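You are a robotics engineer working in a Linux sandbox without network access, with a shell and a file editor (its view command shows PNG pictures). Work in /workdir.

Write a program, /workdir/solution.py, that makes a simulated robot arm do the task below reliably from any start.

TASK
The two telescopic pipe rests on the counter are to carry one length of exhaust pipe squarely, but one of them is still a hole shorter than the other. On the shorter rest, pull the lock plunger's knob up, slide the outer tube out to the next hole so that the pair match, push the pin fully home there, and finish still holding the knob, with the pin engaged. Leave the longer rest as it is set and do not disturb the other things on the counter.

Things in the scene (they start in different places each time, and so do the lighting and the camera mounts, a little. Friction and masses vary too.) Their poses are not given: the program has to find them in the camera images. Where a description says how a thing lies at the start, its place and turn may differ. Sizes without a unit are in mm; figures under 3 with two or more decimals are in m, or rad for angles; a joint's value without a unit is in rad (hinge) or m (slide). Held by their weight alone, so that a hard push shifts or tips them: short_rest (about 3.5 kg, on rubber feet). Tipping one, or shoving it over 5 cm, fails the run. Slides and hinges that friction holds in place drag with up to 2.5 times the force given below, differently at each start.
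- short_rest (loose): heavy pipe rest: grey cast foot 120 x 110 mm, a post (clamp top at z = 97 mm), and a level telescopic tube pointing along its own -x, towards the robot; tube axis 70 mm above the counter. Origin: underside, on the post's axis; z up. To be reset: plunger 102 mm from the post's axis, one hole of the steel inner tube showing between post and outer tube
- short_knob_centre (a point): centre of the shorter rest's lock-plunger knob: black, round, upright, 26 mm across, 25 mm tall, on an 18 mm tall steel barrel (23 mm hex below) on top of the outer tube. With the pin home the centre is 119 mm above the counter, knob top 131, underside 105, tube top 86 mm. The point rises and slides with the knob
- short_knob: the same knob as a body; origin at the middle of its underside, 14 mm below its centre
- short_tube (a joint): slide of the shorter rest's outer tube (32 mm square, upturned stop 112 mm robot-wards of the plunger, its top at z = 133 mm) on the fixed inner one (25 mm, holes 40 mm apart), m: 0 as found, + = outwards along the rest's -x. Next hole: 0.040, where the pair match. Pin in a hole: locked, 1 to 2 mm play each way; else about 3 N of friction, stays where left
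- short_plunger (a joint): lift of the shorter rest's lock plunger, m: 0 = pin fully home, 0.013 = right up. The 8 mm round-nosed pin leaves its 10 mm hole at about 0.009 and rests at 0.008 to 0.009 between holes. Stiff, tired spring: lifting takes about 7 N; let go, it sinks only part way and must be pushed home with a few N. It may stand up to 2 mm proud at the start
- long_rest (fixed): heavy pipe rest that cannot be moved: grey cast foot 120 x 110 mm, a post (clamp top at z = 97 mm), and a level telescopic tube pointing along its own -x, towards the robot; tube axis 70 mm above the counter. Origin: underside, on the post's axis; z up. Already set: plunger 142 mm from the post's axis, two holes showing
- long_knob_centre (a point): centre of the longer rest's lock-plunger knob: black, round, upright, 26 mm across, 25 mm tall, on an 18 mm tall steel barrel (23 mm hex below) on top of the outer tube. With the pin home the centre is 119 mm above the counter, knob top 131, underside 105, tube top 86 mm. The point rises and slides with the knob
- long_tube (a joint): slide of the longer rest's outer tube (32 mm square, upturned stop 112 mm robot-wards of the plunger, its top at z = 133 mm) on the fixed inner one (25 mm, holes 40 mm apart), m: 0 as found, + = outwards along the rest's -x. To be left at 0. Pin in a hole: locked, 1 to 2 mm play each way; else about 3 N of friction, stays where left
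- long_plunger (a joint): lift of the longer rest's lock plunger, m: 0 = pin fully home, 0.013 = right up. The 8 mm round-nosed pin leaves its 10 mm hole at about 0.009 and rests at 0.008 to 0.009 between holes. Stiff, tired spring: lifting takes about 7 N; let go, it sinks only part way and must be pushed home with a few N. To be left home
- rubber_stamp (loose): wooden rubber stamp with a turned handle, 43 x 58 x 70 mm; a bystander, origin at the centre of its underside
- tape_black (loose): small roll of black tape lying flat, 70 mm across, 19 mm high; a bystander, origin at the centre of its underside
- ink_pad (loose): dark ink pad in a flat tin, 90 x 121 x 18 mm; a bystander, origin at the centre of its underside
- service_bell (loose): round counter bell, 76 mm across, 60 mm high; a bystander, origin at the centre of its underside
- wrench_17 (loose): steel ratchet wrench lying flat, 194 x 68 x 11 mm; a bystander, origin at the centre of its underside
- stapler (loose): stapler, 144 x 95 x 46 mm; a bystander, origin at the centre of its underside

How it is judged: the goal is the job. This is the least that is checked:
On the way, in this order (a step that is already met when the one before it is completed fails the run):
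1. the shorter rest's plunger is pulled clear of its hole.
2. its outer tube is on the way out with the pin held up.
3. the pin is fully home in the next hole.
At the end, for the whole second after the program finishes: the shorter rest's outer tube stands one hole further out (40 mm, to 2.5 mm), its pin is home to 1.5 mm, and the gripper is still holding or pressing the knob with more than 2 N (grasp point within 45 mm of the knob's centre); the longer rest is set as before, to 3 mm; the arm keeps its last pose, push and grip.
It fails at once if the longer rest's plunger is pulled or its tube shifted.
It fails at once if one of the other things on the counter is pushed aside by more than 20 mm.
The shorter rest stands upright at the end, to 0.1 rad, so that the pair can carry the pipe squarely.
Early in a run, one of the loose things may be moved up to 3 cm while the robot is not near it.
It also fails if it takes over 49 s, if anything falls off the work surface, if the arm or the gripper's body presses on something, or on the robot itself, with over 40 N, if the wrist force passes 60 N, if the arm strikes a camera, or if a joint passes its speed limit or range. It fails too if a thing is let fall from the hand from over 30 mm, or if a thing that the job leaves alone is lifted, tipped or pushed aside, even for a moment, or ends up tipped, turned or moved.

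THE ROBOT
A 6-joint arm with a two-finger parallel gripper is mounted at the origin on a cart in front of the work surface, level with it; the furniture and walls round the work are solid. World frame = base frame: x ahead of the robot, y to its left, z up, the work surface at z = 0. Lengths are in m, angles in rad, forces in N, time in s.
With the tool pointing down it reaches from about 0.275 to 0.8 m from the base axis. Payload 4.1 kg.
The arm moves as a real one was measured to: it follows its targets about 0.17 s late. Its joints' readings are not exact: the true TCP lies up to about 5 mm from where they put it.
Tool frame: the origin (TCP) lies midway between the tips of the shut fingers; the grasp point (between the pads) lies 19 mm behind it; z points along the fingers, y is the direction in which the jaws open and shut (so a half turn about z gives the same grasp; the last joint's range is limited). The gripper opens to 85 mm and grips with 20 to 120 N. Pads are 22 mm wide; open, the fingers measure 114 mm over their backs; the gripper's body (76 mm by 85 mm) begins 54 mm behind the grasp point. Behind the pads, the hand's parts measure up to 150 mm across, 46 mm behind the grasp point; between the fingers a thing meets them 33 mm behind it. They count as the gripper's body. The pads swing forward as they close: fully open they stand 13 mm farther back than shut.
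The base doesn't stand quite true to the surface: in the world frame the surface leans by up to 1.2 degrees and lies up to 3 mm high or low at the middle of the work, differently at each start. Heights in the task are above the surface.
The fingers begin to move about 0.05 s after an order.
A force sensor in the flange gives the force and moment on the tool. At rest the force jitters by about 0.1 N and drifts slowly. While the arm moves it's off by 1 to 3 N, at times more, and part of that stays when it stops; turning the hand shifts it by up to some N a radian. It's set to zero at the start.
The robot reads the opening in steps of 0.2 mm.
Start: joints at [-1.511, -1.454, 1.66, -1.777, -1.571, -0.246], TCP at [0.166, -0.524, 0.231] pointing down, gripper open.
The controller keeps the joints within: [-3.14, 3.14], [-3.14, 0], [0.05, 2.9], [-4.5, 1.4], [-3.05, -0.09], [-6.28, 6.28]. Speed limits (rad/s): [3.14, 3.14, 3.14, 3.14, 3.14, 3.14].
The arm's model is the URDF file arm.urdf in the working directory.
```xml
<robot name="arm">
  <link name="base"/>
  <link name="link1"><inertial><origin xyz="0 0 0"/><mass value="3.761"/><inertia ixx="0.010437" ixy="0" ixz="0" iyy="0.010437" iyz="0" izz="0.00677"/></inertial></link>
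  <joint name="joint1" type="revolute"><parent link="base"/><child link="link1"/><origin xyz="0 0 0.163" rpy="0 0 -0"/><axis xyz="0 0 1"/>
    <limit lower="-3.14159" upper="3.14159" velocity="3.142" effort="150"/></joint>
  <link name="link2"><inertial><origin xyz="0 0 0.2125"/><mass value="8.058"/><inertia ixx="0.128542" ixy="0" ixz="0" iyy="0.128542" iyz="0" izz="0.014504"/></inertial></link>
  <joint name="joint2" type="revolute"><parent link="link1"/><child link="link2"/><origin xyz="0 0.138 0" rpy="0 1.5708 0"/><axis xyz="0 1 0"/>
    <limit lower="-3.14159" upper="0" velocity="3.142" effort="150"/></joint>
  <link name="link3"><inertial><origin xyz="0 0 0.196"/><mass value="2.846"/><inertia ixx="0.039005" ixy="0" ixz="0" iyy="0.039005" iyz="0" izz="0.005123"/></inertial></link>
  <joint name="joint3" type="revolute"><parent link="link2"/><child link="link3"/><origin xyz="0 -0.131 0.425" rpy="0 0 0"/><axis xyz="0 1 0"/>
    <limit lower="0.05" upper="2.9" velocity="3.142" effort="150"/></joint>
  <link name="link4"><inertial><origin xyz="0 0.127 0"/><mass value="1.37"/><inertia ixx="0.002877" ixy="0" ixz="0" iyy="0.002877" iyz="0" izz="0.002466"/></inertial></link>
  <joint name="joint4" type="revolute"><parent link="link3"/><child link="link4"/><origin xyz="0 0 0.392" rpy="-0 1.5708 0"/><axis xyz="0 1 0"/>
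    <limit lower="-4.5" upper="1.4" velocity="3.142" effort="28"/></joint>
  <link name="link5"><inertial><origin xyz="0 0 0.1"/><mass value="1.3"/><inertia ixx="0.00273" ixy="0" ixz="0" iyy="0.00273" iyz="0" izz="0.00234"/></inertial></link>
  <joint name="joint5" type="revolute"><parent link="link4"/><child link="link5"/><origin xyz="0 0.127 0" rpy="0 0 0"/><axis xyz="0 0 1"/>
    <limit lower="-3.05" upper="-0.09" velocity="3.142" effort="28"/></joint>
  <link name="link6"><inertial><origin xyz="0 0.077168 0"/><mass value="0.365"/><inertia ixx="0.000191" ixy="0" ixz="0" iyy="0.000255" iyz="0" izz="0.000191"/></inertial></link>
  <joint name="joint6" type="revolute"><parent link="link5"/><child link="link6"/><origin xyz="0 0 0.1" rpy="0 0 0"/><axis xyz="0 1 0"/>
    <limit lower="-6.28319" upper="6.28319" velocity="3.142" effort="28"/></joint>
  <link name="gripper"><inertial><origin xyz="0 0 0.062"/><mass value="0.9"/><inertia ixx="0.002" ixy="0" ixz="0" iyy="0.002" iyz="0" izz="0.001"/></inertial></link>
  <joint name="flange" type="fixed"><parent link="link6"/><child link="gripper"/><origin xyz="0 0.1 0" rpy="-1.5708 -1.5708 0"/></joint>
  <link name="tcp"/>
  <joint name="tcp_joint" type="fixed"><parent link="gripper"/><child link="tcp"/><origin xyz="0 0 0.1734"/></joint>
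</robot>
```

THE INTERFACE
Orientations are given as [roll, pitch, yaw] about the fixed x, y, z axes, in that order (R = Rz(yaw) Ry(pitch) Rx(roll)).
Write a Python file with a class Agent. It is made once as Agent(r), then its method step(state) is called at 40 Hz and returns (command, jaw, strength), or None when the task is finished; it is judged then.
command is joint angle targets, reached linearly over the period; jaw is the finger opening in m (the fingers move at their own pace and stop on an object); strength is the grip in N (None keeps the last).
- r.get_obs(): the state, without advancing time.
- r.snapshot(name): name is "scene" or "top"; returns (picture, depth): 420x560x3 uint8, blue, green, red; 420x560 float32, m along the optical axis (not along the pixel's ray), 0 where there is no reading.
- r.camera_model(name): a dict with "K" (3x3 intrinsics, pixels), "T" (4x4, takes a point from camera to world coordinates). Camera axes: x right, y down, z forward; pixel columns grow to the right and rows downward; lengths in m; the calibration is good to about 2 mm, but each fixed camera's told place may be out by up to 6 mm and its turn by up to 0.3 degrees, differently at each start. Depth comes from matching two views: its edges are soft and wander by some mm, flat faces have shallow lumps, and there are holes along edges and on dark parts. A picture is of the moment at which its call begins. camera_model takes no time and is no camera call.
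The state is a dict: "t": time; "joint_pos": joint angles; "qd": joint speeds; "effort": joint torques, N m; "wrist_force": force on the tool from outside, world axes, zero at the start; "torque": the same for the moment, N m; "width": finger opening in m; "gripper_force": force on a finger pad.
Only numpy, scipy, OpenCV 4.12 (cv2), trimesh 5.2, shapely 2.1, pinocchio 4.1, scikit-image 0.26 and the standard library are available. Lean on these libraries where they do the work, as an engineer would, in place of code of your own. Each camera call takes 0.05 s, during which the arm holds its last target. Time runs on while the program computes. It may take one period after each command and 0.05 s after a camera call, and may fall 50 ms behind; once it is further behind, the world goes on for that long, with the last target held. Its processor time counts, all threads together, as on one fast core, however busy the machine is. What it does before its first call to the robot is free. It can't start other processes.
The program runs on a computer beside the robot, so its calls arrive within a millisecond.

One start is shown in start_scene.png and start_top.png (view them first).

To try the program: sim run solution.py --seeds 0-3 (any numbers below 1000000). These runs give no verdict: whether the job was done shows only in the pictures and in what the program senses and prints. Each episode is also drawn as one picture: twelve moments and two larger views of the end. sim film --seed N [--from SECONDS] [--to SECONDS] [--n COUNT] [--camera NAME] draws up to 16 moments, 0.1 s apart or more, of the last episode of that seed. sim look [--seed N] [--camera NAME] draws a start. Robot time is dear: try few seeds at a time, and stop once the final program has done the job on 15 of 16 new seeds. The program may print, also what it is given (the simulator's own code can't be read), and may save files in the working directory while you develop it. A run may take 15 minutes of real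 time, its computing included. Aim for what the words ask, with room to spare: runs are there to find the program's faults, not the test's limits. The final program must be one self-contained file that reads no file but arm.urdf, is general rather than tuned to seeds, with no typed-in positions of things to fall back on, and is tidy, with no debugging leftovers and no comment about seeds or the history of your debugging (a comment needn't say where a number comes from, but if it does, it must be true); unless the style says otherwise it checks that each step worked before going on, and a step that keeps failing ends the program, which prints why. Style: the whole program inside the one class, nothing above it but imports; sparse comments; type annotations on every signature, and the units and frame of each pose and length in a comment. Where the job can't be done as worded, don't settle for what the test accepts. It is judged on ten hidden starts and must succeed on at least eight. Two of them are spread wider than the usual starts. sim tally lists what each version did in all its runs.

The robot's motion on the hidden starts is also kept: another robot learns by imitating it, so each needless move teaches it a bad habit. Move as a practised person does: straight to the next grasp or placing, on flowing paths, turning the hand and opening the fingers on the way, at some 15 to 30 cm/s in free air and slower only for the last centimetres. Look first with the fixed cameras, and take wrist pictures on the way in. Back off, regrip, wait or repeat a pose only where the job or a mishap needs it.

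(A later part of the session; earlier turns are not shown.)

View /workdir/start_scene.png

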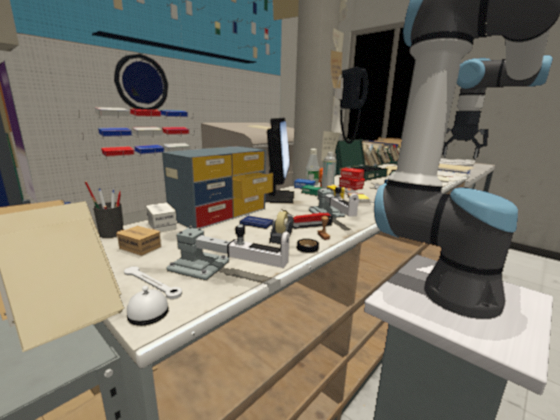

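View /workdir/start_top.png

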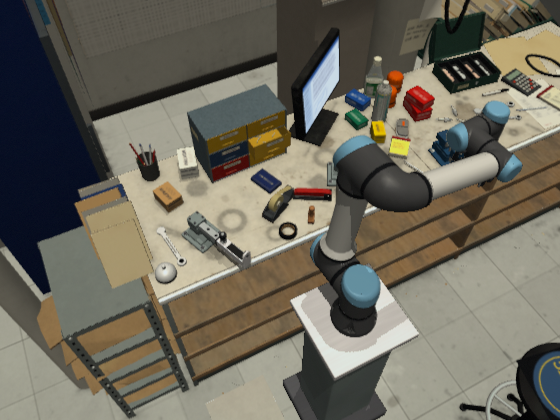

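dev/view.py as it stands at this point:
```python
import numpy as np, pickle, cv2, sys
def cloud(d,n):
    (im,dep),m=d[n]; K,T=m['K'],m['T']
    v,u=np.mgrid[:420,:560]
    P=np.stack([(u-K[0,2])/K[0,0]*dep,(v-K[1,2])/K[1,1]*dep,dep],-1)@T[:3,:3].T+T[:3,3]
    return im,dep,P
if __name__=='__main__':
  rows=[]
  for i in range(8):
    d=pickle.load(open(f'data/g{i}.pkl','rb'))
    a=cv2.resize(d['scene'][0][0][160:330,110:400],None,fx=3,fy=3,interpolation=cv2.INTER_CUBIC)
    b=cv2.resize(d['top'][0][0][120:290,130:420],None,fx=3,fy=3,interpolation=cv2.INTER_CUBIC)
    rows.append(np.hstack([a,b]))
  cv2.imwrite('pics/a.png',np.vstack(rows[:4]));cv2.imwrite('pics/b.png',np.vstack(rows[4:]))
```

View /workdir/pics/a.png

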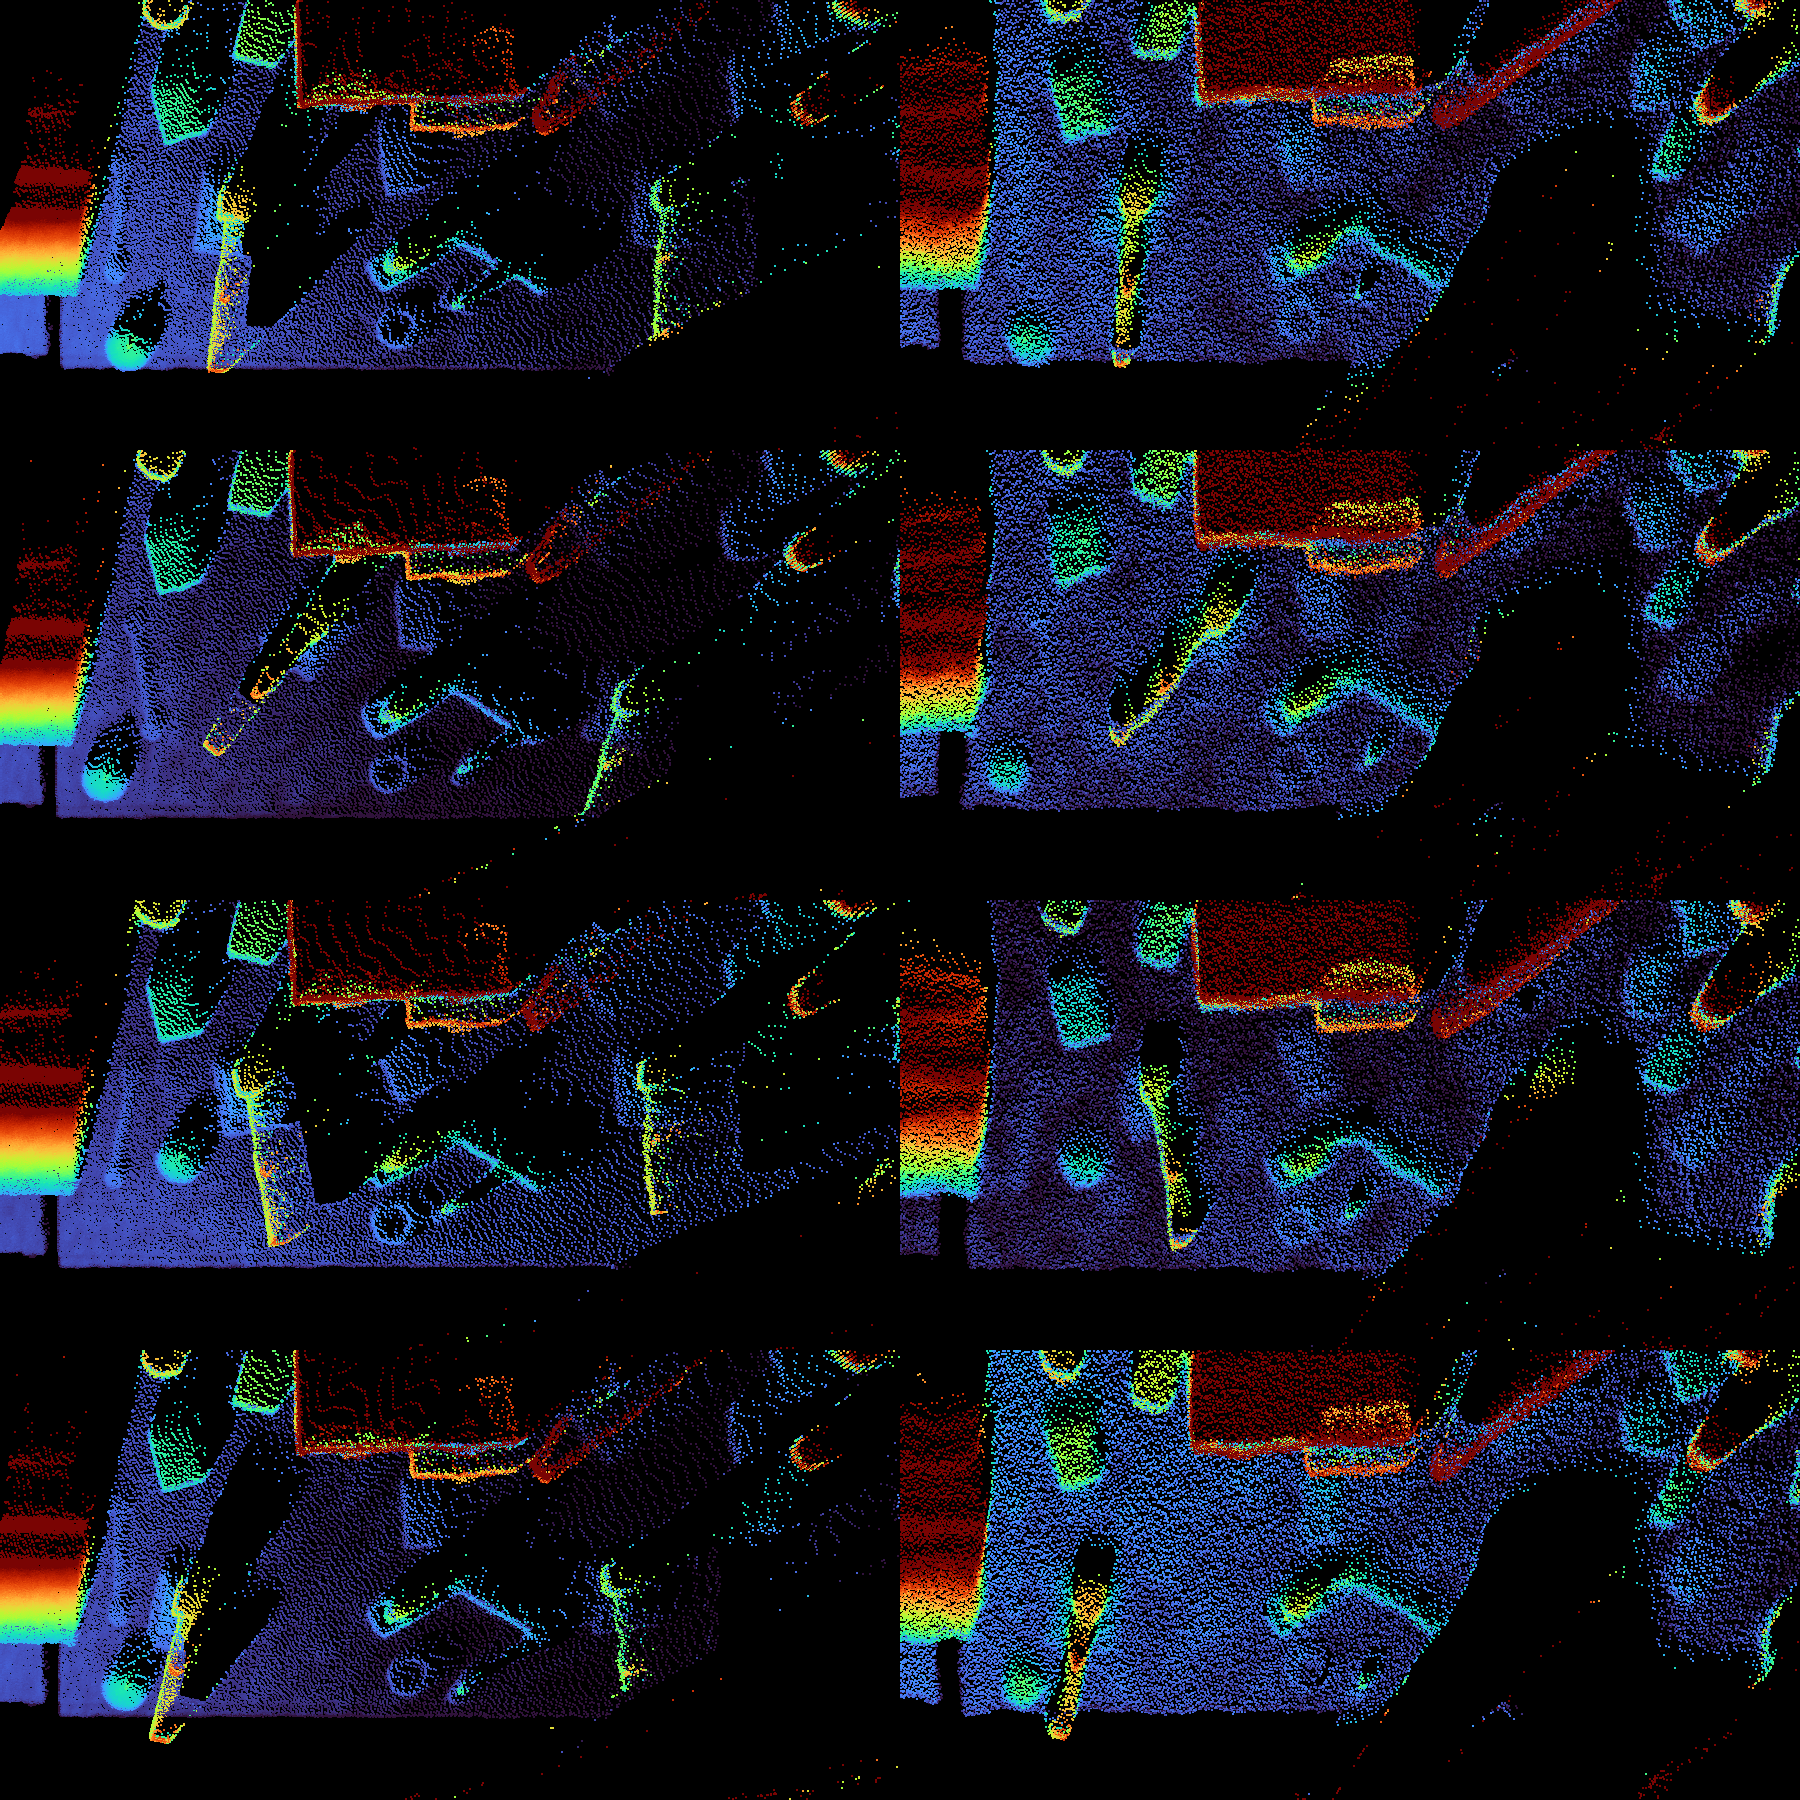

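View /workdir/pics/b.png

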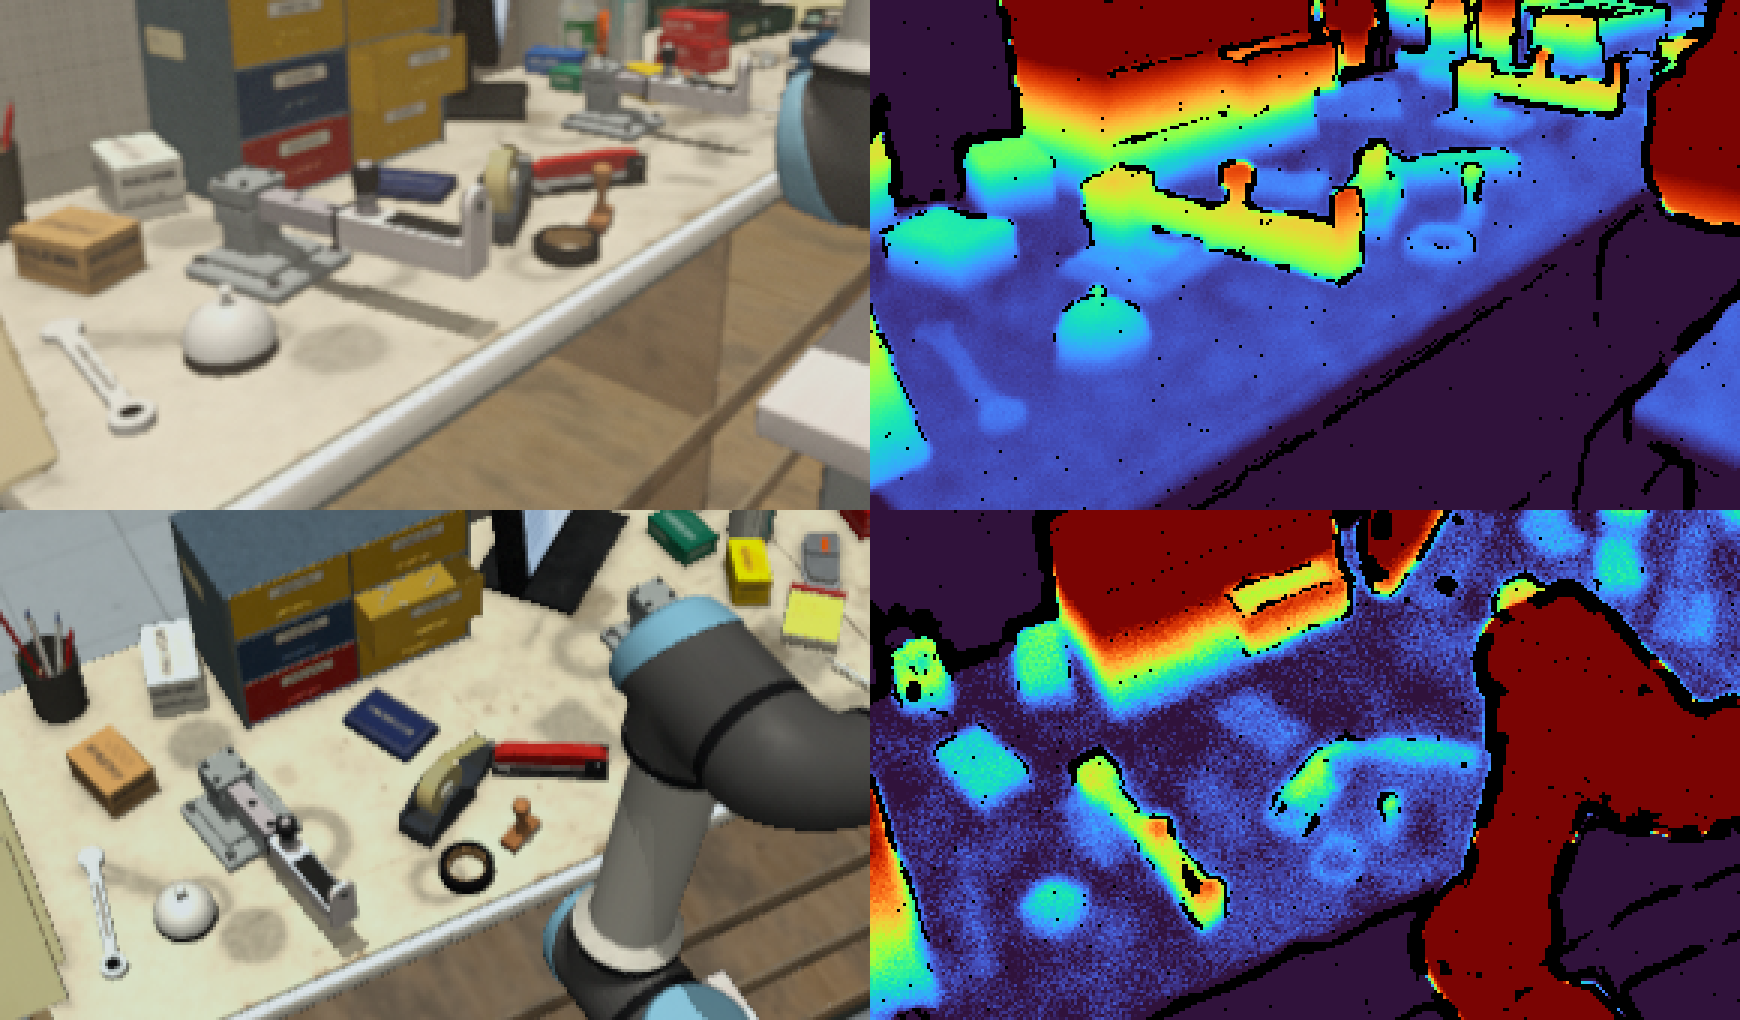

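```bash
cd /workdir; cat > dev/z.py <<'E'
import sys; sys.path.insert(0,'dev')
from view import *
r=[]
for i,n,(v,u) in [(1,'scene',(205,185)),(6,'scene',(220,140)),(4,'scene',(195,165)),(7,'scene',(235,140)),(0,'top',(190,160)),(1,'top',(190,170))]:
    d=pickle.load(open(f'data/g{i}.pkl','rb'))
    r.append(cv2.resize(d[n][0][0][v:v+85,u:u+120],None,fx=7,fy=7,interpolation=cv2.INTER_LANCZOS4))
cv2.imwrite('pics/a.png',np.vstack([np.hstack(r[k:k+2]) for k in (0,2,4)]))
E
python3 dev/z.py; sim look --camera foo
```

View /workdir/pics/a.png

```text
refused: cameras: scene, top
```

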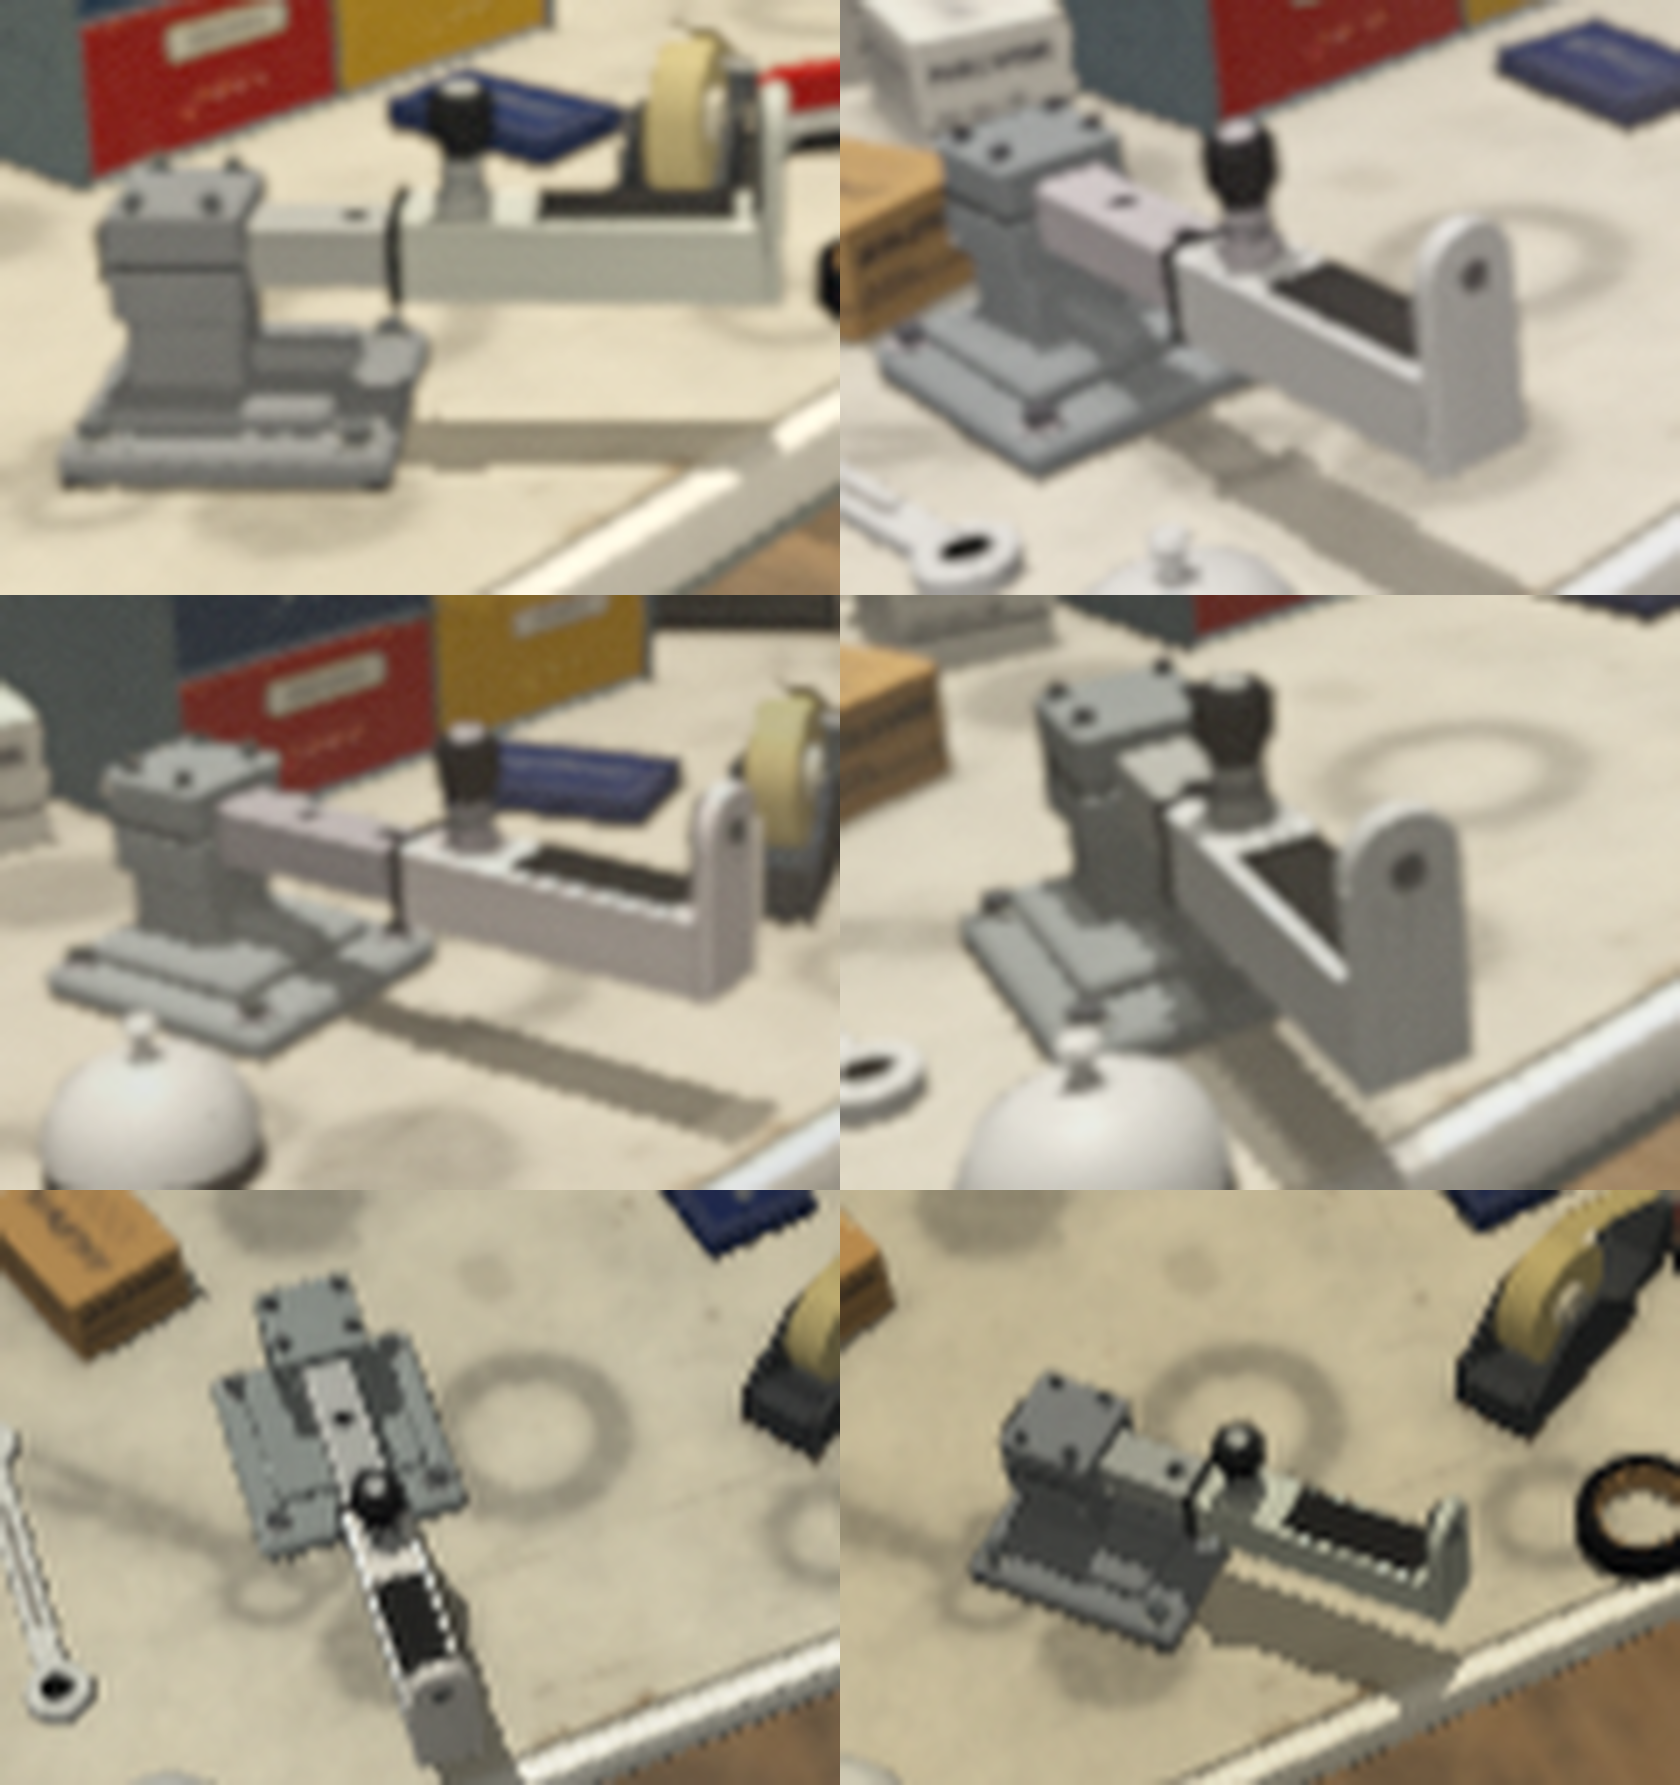

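```bash
cd /workdir; cat > dev/per.py <<'E'
import numpy as np, pickle, cv2, time, sys
from scipy.optimize import least_squares
from scipy.spatial.transform import Rotation as Rot
def view(dep,m,L=None):
    K,T=m['K'],m['T']
    v,u=np.mgrid[:420,:560]
    P=np.stack([(u-K[0,2])/K[0,0]*dep,(v-K[1,2])/K[1,1]*dep,dep],-1)[dep>0]@T[:3,:3].T+T[:3,3]
    r=np.hypot(P[:,0],P[:,1])
    P=P[(r>.25)&(r<.9)&(P[:,0]>.2)&(P[:,2]>-.04)&(P[:,2]<.6)]
    if L is None:
        Q=P[np.abs(P[:,2])<.03][::3]; A=np.c_[Q[:,:2],np.ones(len(Q))]; c=np.array([0,0,np.median(Q[:,2])])
        for tol in(.015,.01,.006,.004,.003,.003):
            k=np.abs(Q[:,2]-A@c)<tol; c=np.linalg.lstsq(A[k],Q[k,2],rcond=None)[0]
        R=Rot.align_vectors([[0,0,1]],[[-c[0],-c[1],1]])[0].as_matrix()
        L=np.eye(4);L[:3,:3]=R;L[:3,3]=-R@[0,0,c[2]]
    return dict(dep=dep,K=K,T=L@T,L=L,P=P@L[:3,:3].T+L[:3,3])
def occ(V,p):
    c=(p-V['T'][:3,3])@V['T'][:3,:3]; K=V['K']
    u=np.rint(c[...,0]/c[...,2]*K[0,0]+K[0,2]).astype(int);v=np.rint(c[...,1]/c[...,2]*K[1,1]+K[1,2]).astype(int)
    d=V['dep'][v.clip(0,419),u.clip(0,559)]
    ok=(d>0)&(u>=0)&(u<560)&(v>=0)&(v<420)&(c[...,2]>0)
    g=c[...,2]-d
    return ok*(1.*((g>-.008)&(g<.04))-(g<=-.015))
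def search(Vs):
    s=.006; xs=np.arange(-.1,1.15,s); ys=np.arange(-1.1,1.1,s); zs=[.04,.07,.116,.16]
    G=np.stack(np.meshgrid(xs,ys,zs,indexing='ij'),-1)
    O=np.clip(sum(occ(V,G) for V in Vs),-1,1).astype(np.float32)
    r=np.hypot(G[...,0,0],G[...,0,1])
    I,J=np.nonzero((O[...,1]>0)&(r>.25)&(r<.85)&(G[...,0,0]>.2))
    out=[]
    for e in(0,.04):
        t=[(x,0,1,1) for x in np.linspace(-.1,.11+e,14)]
        t+=[(0,0,2,2),(-.11,0,2,2),(.102+e,0,0,2),(.102+e,0,1,2)]
        t+=[(x,y,1,-.5) for x in np.linspace(-.1,.05,6) for y in(-.04,.04)]
        t+=[(-.055,0,2,-1),(.05,0,2,-1),(.102+e,0,2,-1),(-.14,0,1,-1),(.16+e,0,1,-1),(-.06,0,0,-1),(0,0,0,-1),(0,0,3,-1),(.1,0,3,-1)]
        t=np.array(t)
        for a in np.radians(np.arange(-90,91,4)):
            c,sn=np.cos(a),np.sin(a)
            di=np.rint((c*t[:,0]-sn*t[:,1])/s).astype(int);dj=np.rint((sn*t[:,0]+c*t[:,1])/s).astype(int)
            sc=O[I[:,None]+di,J[:,None]+dj,t[:,2].astype(int)]@t[:,3]/np.abs(t[:,3]).sum()
            out.append(np.c_[sc,xs[I],ys[J],np.full(len(I),a),np.full(len(I),e)])
    out=np.vstack(out);res=[]
    for _ in range(3):
        b=out[out[:,0].argmax()];res.append(b);out=out[np.hypot(*(out[:,1:3]-b[1:3]).T)>.15]
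    return res
# x0,x1,half y,z0,z1 ; origin under the knob; flag fixed part
B=np.array([[-.085,.035,.055,0,.012,1],[-.07,.025,.038,0,.022,1],[-.02,.02,.02,0,.06,1],[-.025,.025,.025,.052,.097,1],[-.11,0,.0125,.0575,.0825,1],
 [-.112,.022,.016,.054,.086,0],[-.116,-.110,.016,.054,.130,0]])
def local(P,p):
    c,s=np.cos(p[2]),np.sin(p[2]); return (P-[p[0],p[1],p[3]])@np.array([[c,-s,0],[s,c,0],[0,0,1]])
def sdf(P,p,B=B):
    q=local(P,p)
    C=np.c_[(B[:,0]+B[:,1])/2+B[:,5]*(.102+p[4]),0*B[:,0],(B[:,3]+B[:,4])/2];H=np.c_[(B[:,1]-B[:,0])/2,B[:,2],(B[:,4]-B[:,3])/2]
    d=np.abs(q[:,None]-C)-H
    o=(np.linalg.norm(np.maximum(d,0),axis=2)+np.minimum(d.max(2),0)).min(1)
    r=np.hypot(q[:,0],q[:,1])
    for R,z,h in((.0125,.119,.0125),(.01,.095,.01)):
        a,b=r-R,np.abs(q[:,2]-z)-h
        o=np.minimum(o,np.hypot(np.maximum(a,0),np.maximum(b,0))+np.minimum(np.maximum(a,b),0))
    return o
def fit(V,p):
    P=V['P'];P=P[(np.hypot(*(P[:,:2]-p[:2]).T)<.2)&(P[:,2]>.03)&(P[:,2]<.15)]
    for tol in(.02,.01):
        Q=P[sdf(P,p)<tol]
        if len(Q)<60: return p*np.nan,len(Q)
        p=least_squares(lambda p:sdf(Q,p),p,loss='cauchy',f_scale=.002,x_scale=[1,1,8,1,1],max_nfev=20).x
    return p,len(Q)
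if __name__=='__main__':
    np.set_printoptions(precision=1,suppress=True,linewidth=200)
    acc={}
    for i in range(8):
        d=pickle.load(open(f'data/g{i}.pkl','rb'));t0=time.time()
        Vs=[view(d[n][0][1],d[n][1]) for n in('scene','top')]
        R=search(Vs);print(i,time.time()-t0,[round(r[0],2) for r in R],[V['L'][2]*1000 for V in Vs])
        for b in R[:2]:
            print('  ',b[1:]*[1e3,1e3,57.3,1e3])
            for n,V in zip('st',Vs):
                p,k=fit(V,np.array([b[1],b[2],b[3],0,b[4]]));print('     ',n,p*[1e3,1e3,57.3,1e3,1e3],k)
                if k>100:
                    q=local(V['P'],p); q=q[(np.abs(q[:,0])<.2)&(np.abs(q[:,1])<.07)&(q[:,2]<.15)&(q[:,2]>.006)]
                    q[q[:,0]>.04,0]-=0
                    if p[4]<.02 or b[2]<0: acc.setdefault((n,b[2]>0,p[4]>.02),[]).append(q)
    ims=[]
    for key in [('s',True,False),('s',False,True),('t',True,False)]:
        q=np.vstack(acc[key]);im=np.zeros((560,1900,3),np.uint8);S=2500
        for b in B:
            o=b[5]*(.102+.04*key[2])
            cv2.rectangle(im,(int(400+S*(b[0]+o)),int(450-S*b[3])),(int(400+S*(b[1]+o)),int(450-S*b[4])),(0,0,255))
            cv2.rectangle(im,(int(1350+S*(b[0]+o)),int(280-S*b[2])),(int(1350+S*(b[1]+o)),int(280+S*b[2])),(0,0,255))
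        cv2.rectangle(im,(400-32,450-262),(432,450-328),(0,0,255));cv2.circle(im,(1350,280),32,(0,0,255))
        for x,y,z in q:
            c=cv2.applyColorMap(np.uint8([[z/.14*255 if z<.14 else 255]]),cv2.COLORMAP_TURBO)[0,0].tolist()
            cv2.circle(im,(int(400+S*x),int(450-S*z)),1,(255,255,255));cv2.circle(im,(int(1350+S*x),int(280-S*y)),1,c)
        ims.append(im)
    cv2.imwrite('pics/a.png',np.vstack(ims))
E
OMP_NUM_THREADS=1 python3 dev/per.py
```

View /workdir/pics/a.png

```text
0 0.13075709342956543 [np.float64(1.0), np.float64(0.89), np.float64(0.66)] [array([  2. , -15.7, 999.9,  -0.8]), array([  -2.3,   -8.9, 1000. ,   -2.2])]
   [452. 310.  -6.  40.]
      s [446.9 303.9  -5.8   1.4  39.7] 1866
      t [457.3 299.6  -3.9  -5.7  41.2] 654
   [ 500. -374.   -2.    0.]
      s [ 501.1 -376.4   -2.2   -0.7   -2. ] 529
      t [nan nan nan nan nan] 1
1 0.10870122909545898 [np.float64(0.97), np.float64(0.76), np.float64(0.59)] [array([ 11.5,  -2.5, 999.9,   0.5]), array([ 13.9,  -3.2, 999.9,  -1.6])]
   [446. 226.  38.   0.]
      s [448.7 233.4  39.5   0.9  -3.8] 1814
      t [441.9 236.3  39.8  -4.2   3.4] 837
   [ 392. -266.  -10.   40.]
      s [ 398.7 -278.6  -10.6   -0.5   38.7] 550
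      t [nan nan nan nan nan] 7
2 0.08661413192749023 [np.float64(1.0), np.float64(0.84), np.float64(0.58)] [array([-26. ,  -3.5, 999.7,  13.4]), array([-20. ,   1.2, 999.8,   2.5])]
   [458. 262.   2.   0.]
      s [453.  261.7  -0.8   2.   -1.7] 1606
      t [453.7 255.7   1.9  -2.2   3.1] 633
   [ 464. -326.  -34.   40.]
      s [ 467.7 -334.5  -29.8   -1.8   37.9] 546
      t [nan nan nan nan nan] 1
3 0.08598780632019043 [np.float64(0.86), np.float64(0.78), np.float64(0.64)] [array([ -6.2, -18.7, 999.8,  11.3]), array([ -9.1,  -9.6, 999.9,   5.4])]
   [536. 250. -38.   0.]
      s [531.1 254.7 -38.4   1.7  11. ] 662
      t [544.7 245.9 -38.4  -1.3  31.4] 662
   [ 422. -284.  -10.    0.]
      s [ 426.9 -290.9  -17.6   -1.2   -8.1] 509
      t [nan nan nan nan nan] 4
4 0.0924689769744873 [np.float64(0.96), np.float64(0.92), np.float64(0.64)] [array([ 12.1,   4.3, 999.9, -10.5]), array([ 10.8,   6.6, 999.9,  -4. ])]
   [482. 238.  10.  40.]
      s [481.4 237.5  10.4   0.4  44.3] 1685
      t [483.  232.2   9.9  -5.4  33.4] 693
   [ 530. -362.    6.    0.]
      s [ 529.5 -361.9    2.7    1.4    3. ] 533
      t [ 16.  -82.8 -24.1  -6.4 567.4] 69
5 0.09341573715209961 [np.float64(0.97), np.float64(0.91), np.float64(0.59)] [array([ -1.8, -16.2, 999.9,   2.1]), array([  3.4, -13.2, 999.9,   2.5])]
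   [446. 190.   2.   0.]
      s [453.  194.    5.6   2.2  -2.2] 1531
      t [445.8 184.9   5.9  -4.6  -2.8] 659
   [ 482. -206.  -14.   40.]
      s [ 483.  -204.2  -10.9   -0.2   37.3] 706
      t [ 570.2 -224.8  -19.6  -17.   -52.4] 171
6 0.09537696838378906 [np.float64(0.92), np.float64(0.91), np.float64(0.59)] [array([   7.9,   -4.3, 1000. ,  -10.5]), array([   7.1,    0.5, 1000. ,  -15.5])]
   [470. 364. -10.  40.]
      s [470.3 366.3  -2.6   1.2  42.4] 1991
      t [474.8 356.9  -0.4  -3.8  32.8] 685
   [ 530. -338.   18.    0.]
      s [ 536.3 -344.1   18.1   -2.    -2.1] 558
      t [ 521.3 -353.6   17.4   -7.1   17.8] 73
7 0.08871030807495117 [np.float64(0.99), np.float64(0.66), np.float64(0.59)] [array([-13. , -17.9, 999.8,  11.5]), array([-19.6, -13.1, 999.7,   0.5])]
   [428. 388. -10.   0.]
      s [409.9 381.4 -12.6   3.    5.2] 1904
      t [423.  383.2 -12.5  -4.   -4.1] 637
   [ 476. -314.    6.    0.]
      s [ 477.6 -311.8    7.4    3.   -27.3] 437
      t [nan nan nan nan nan] 0
```

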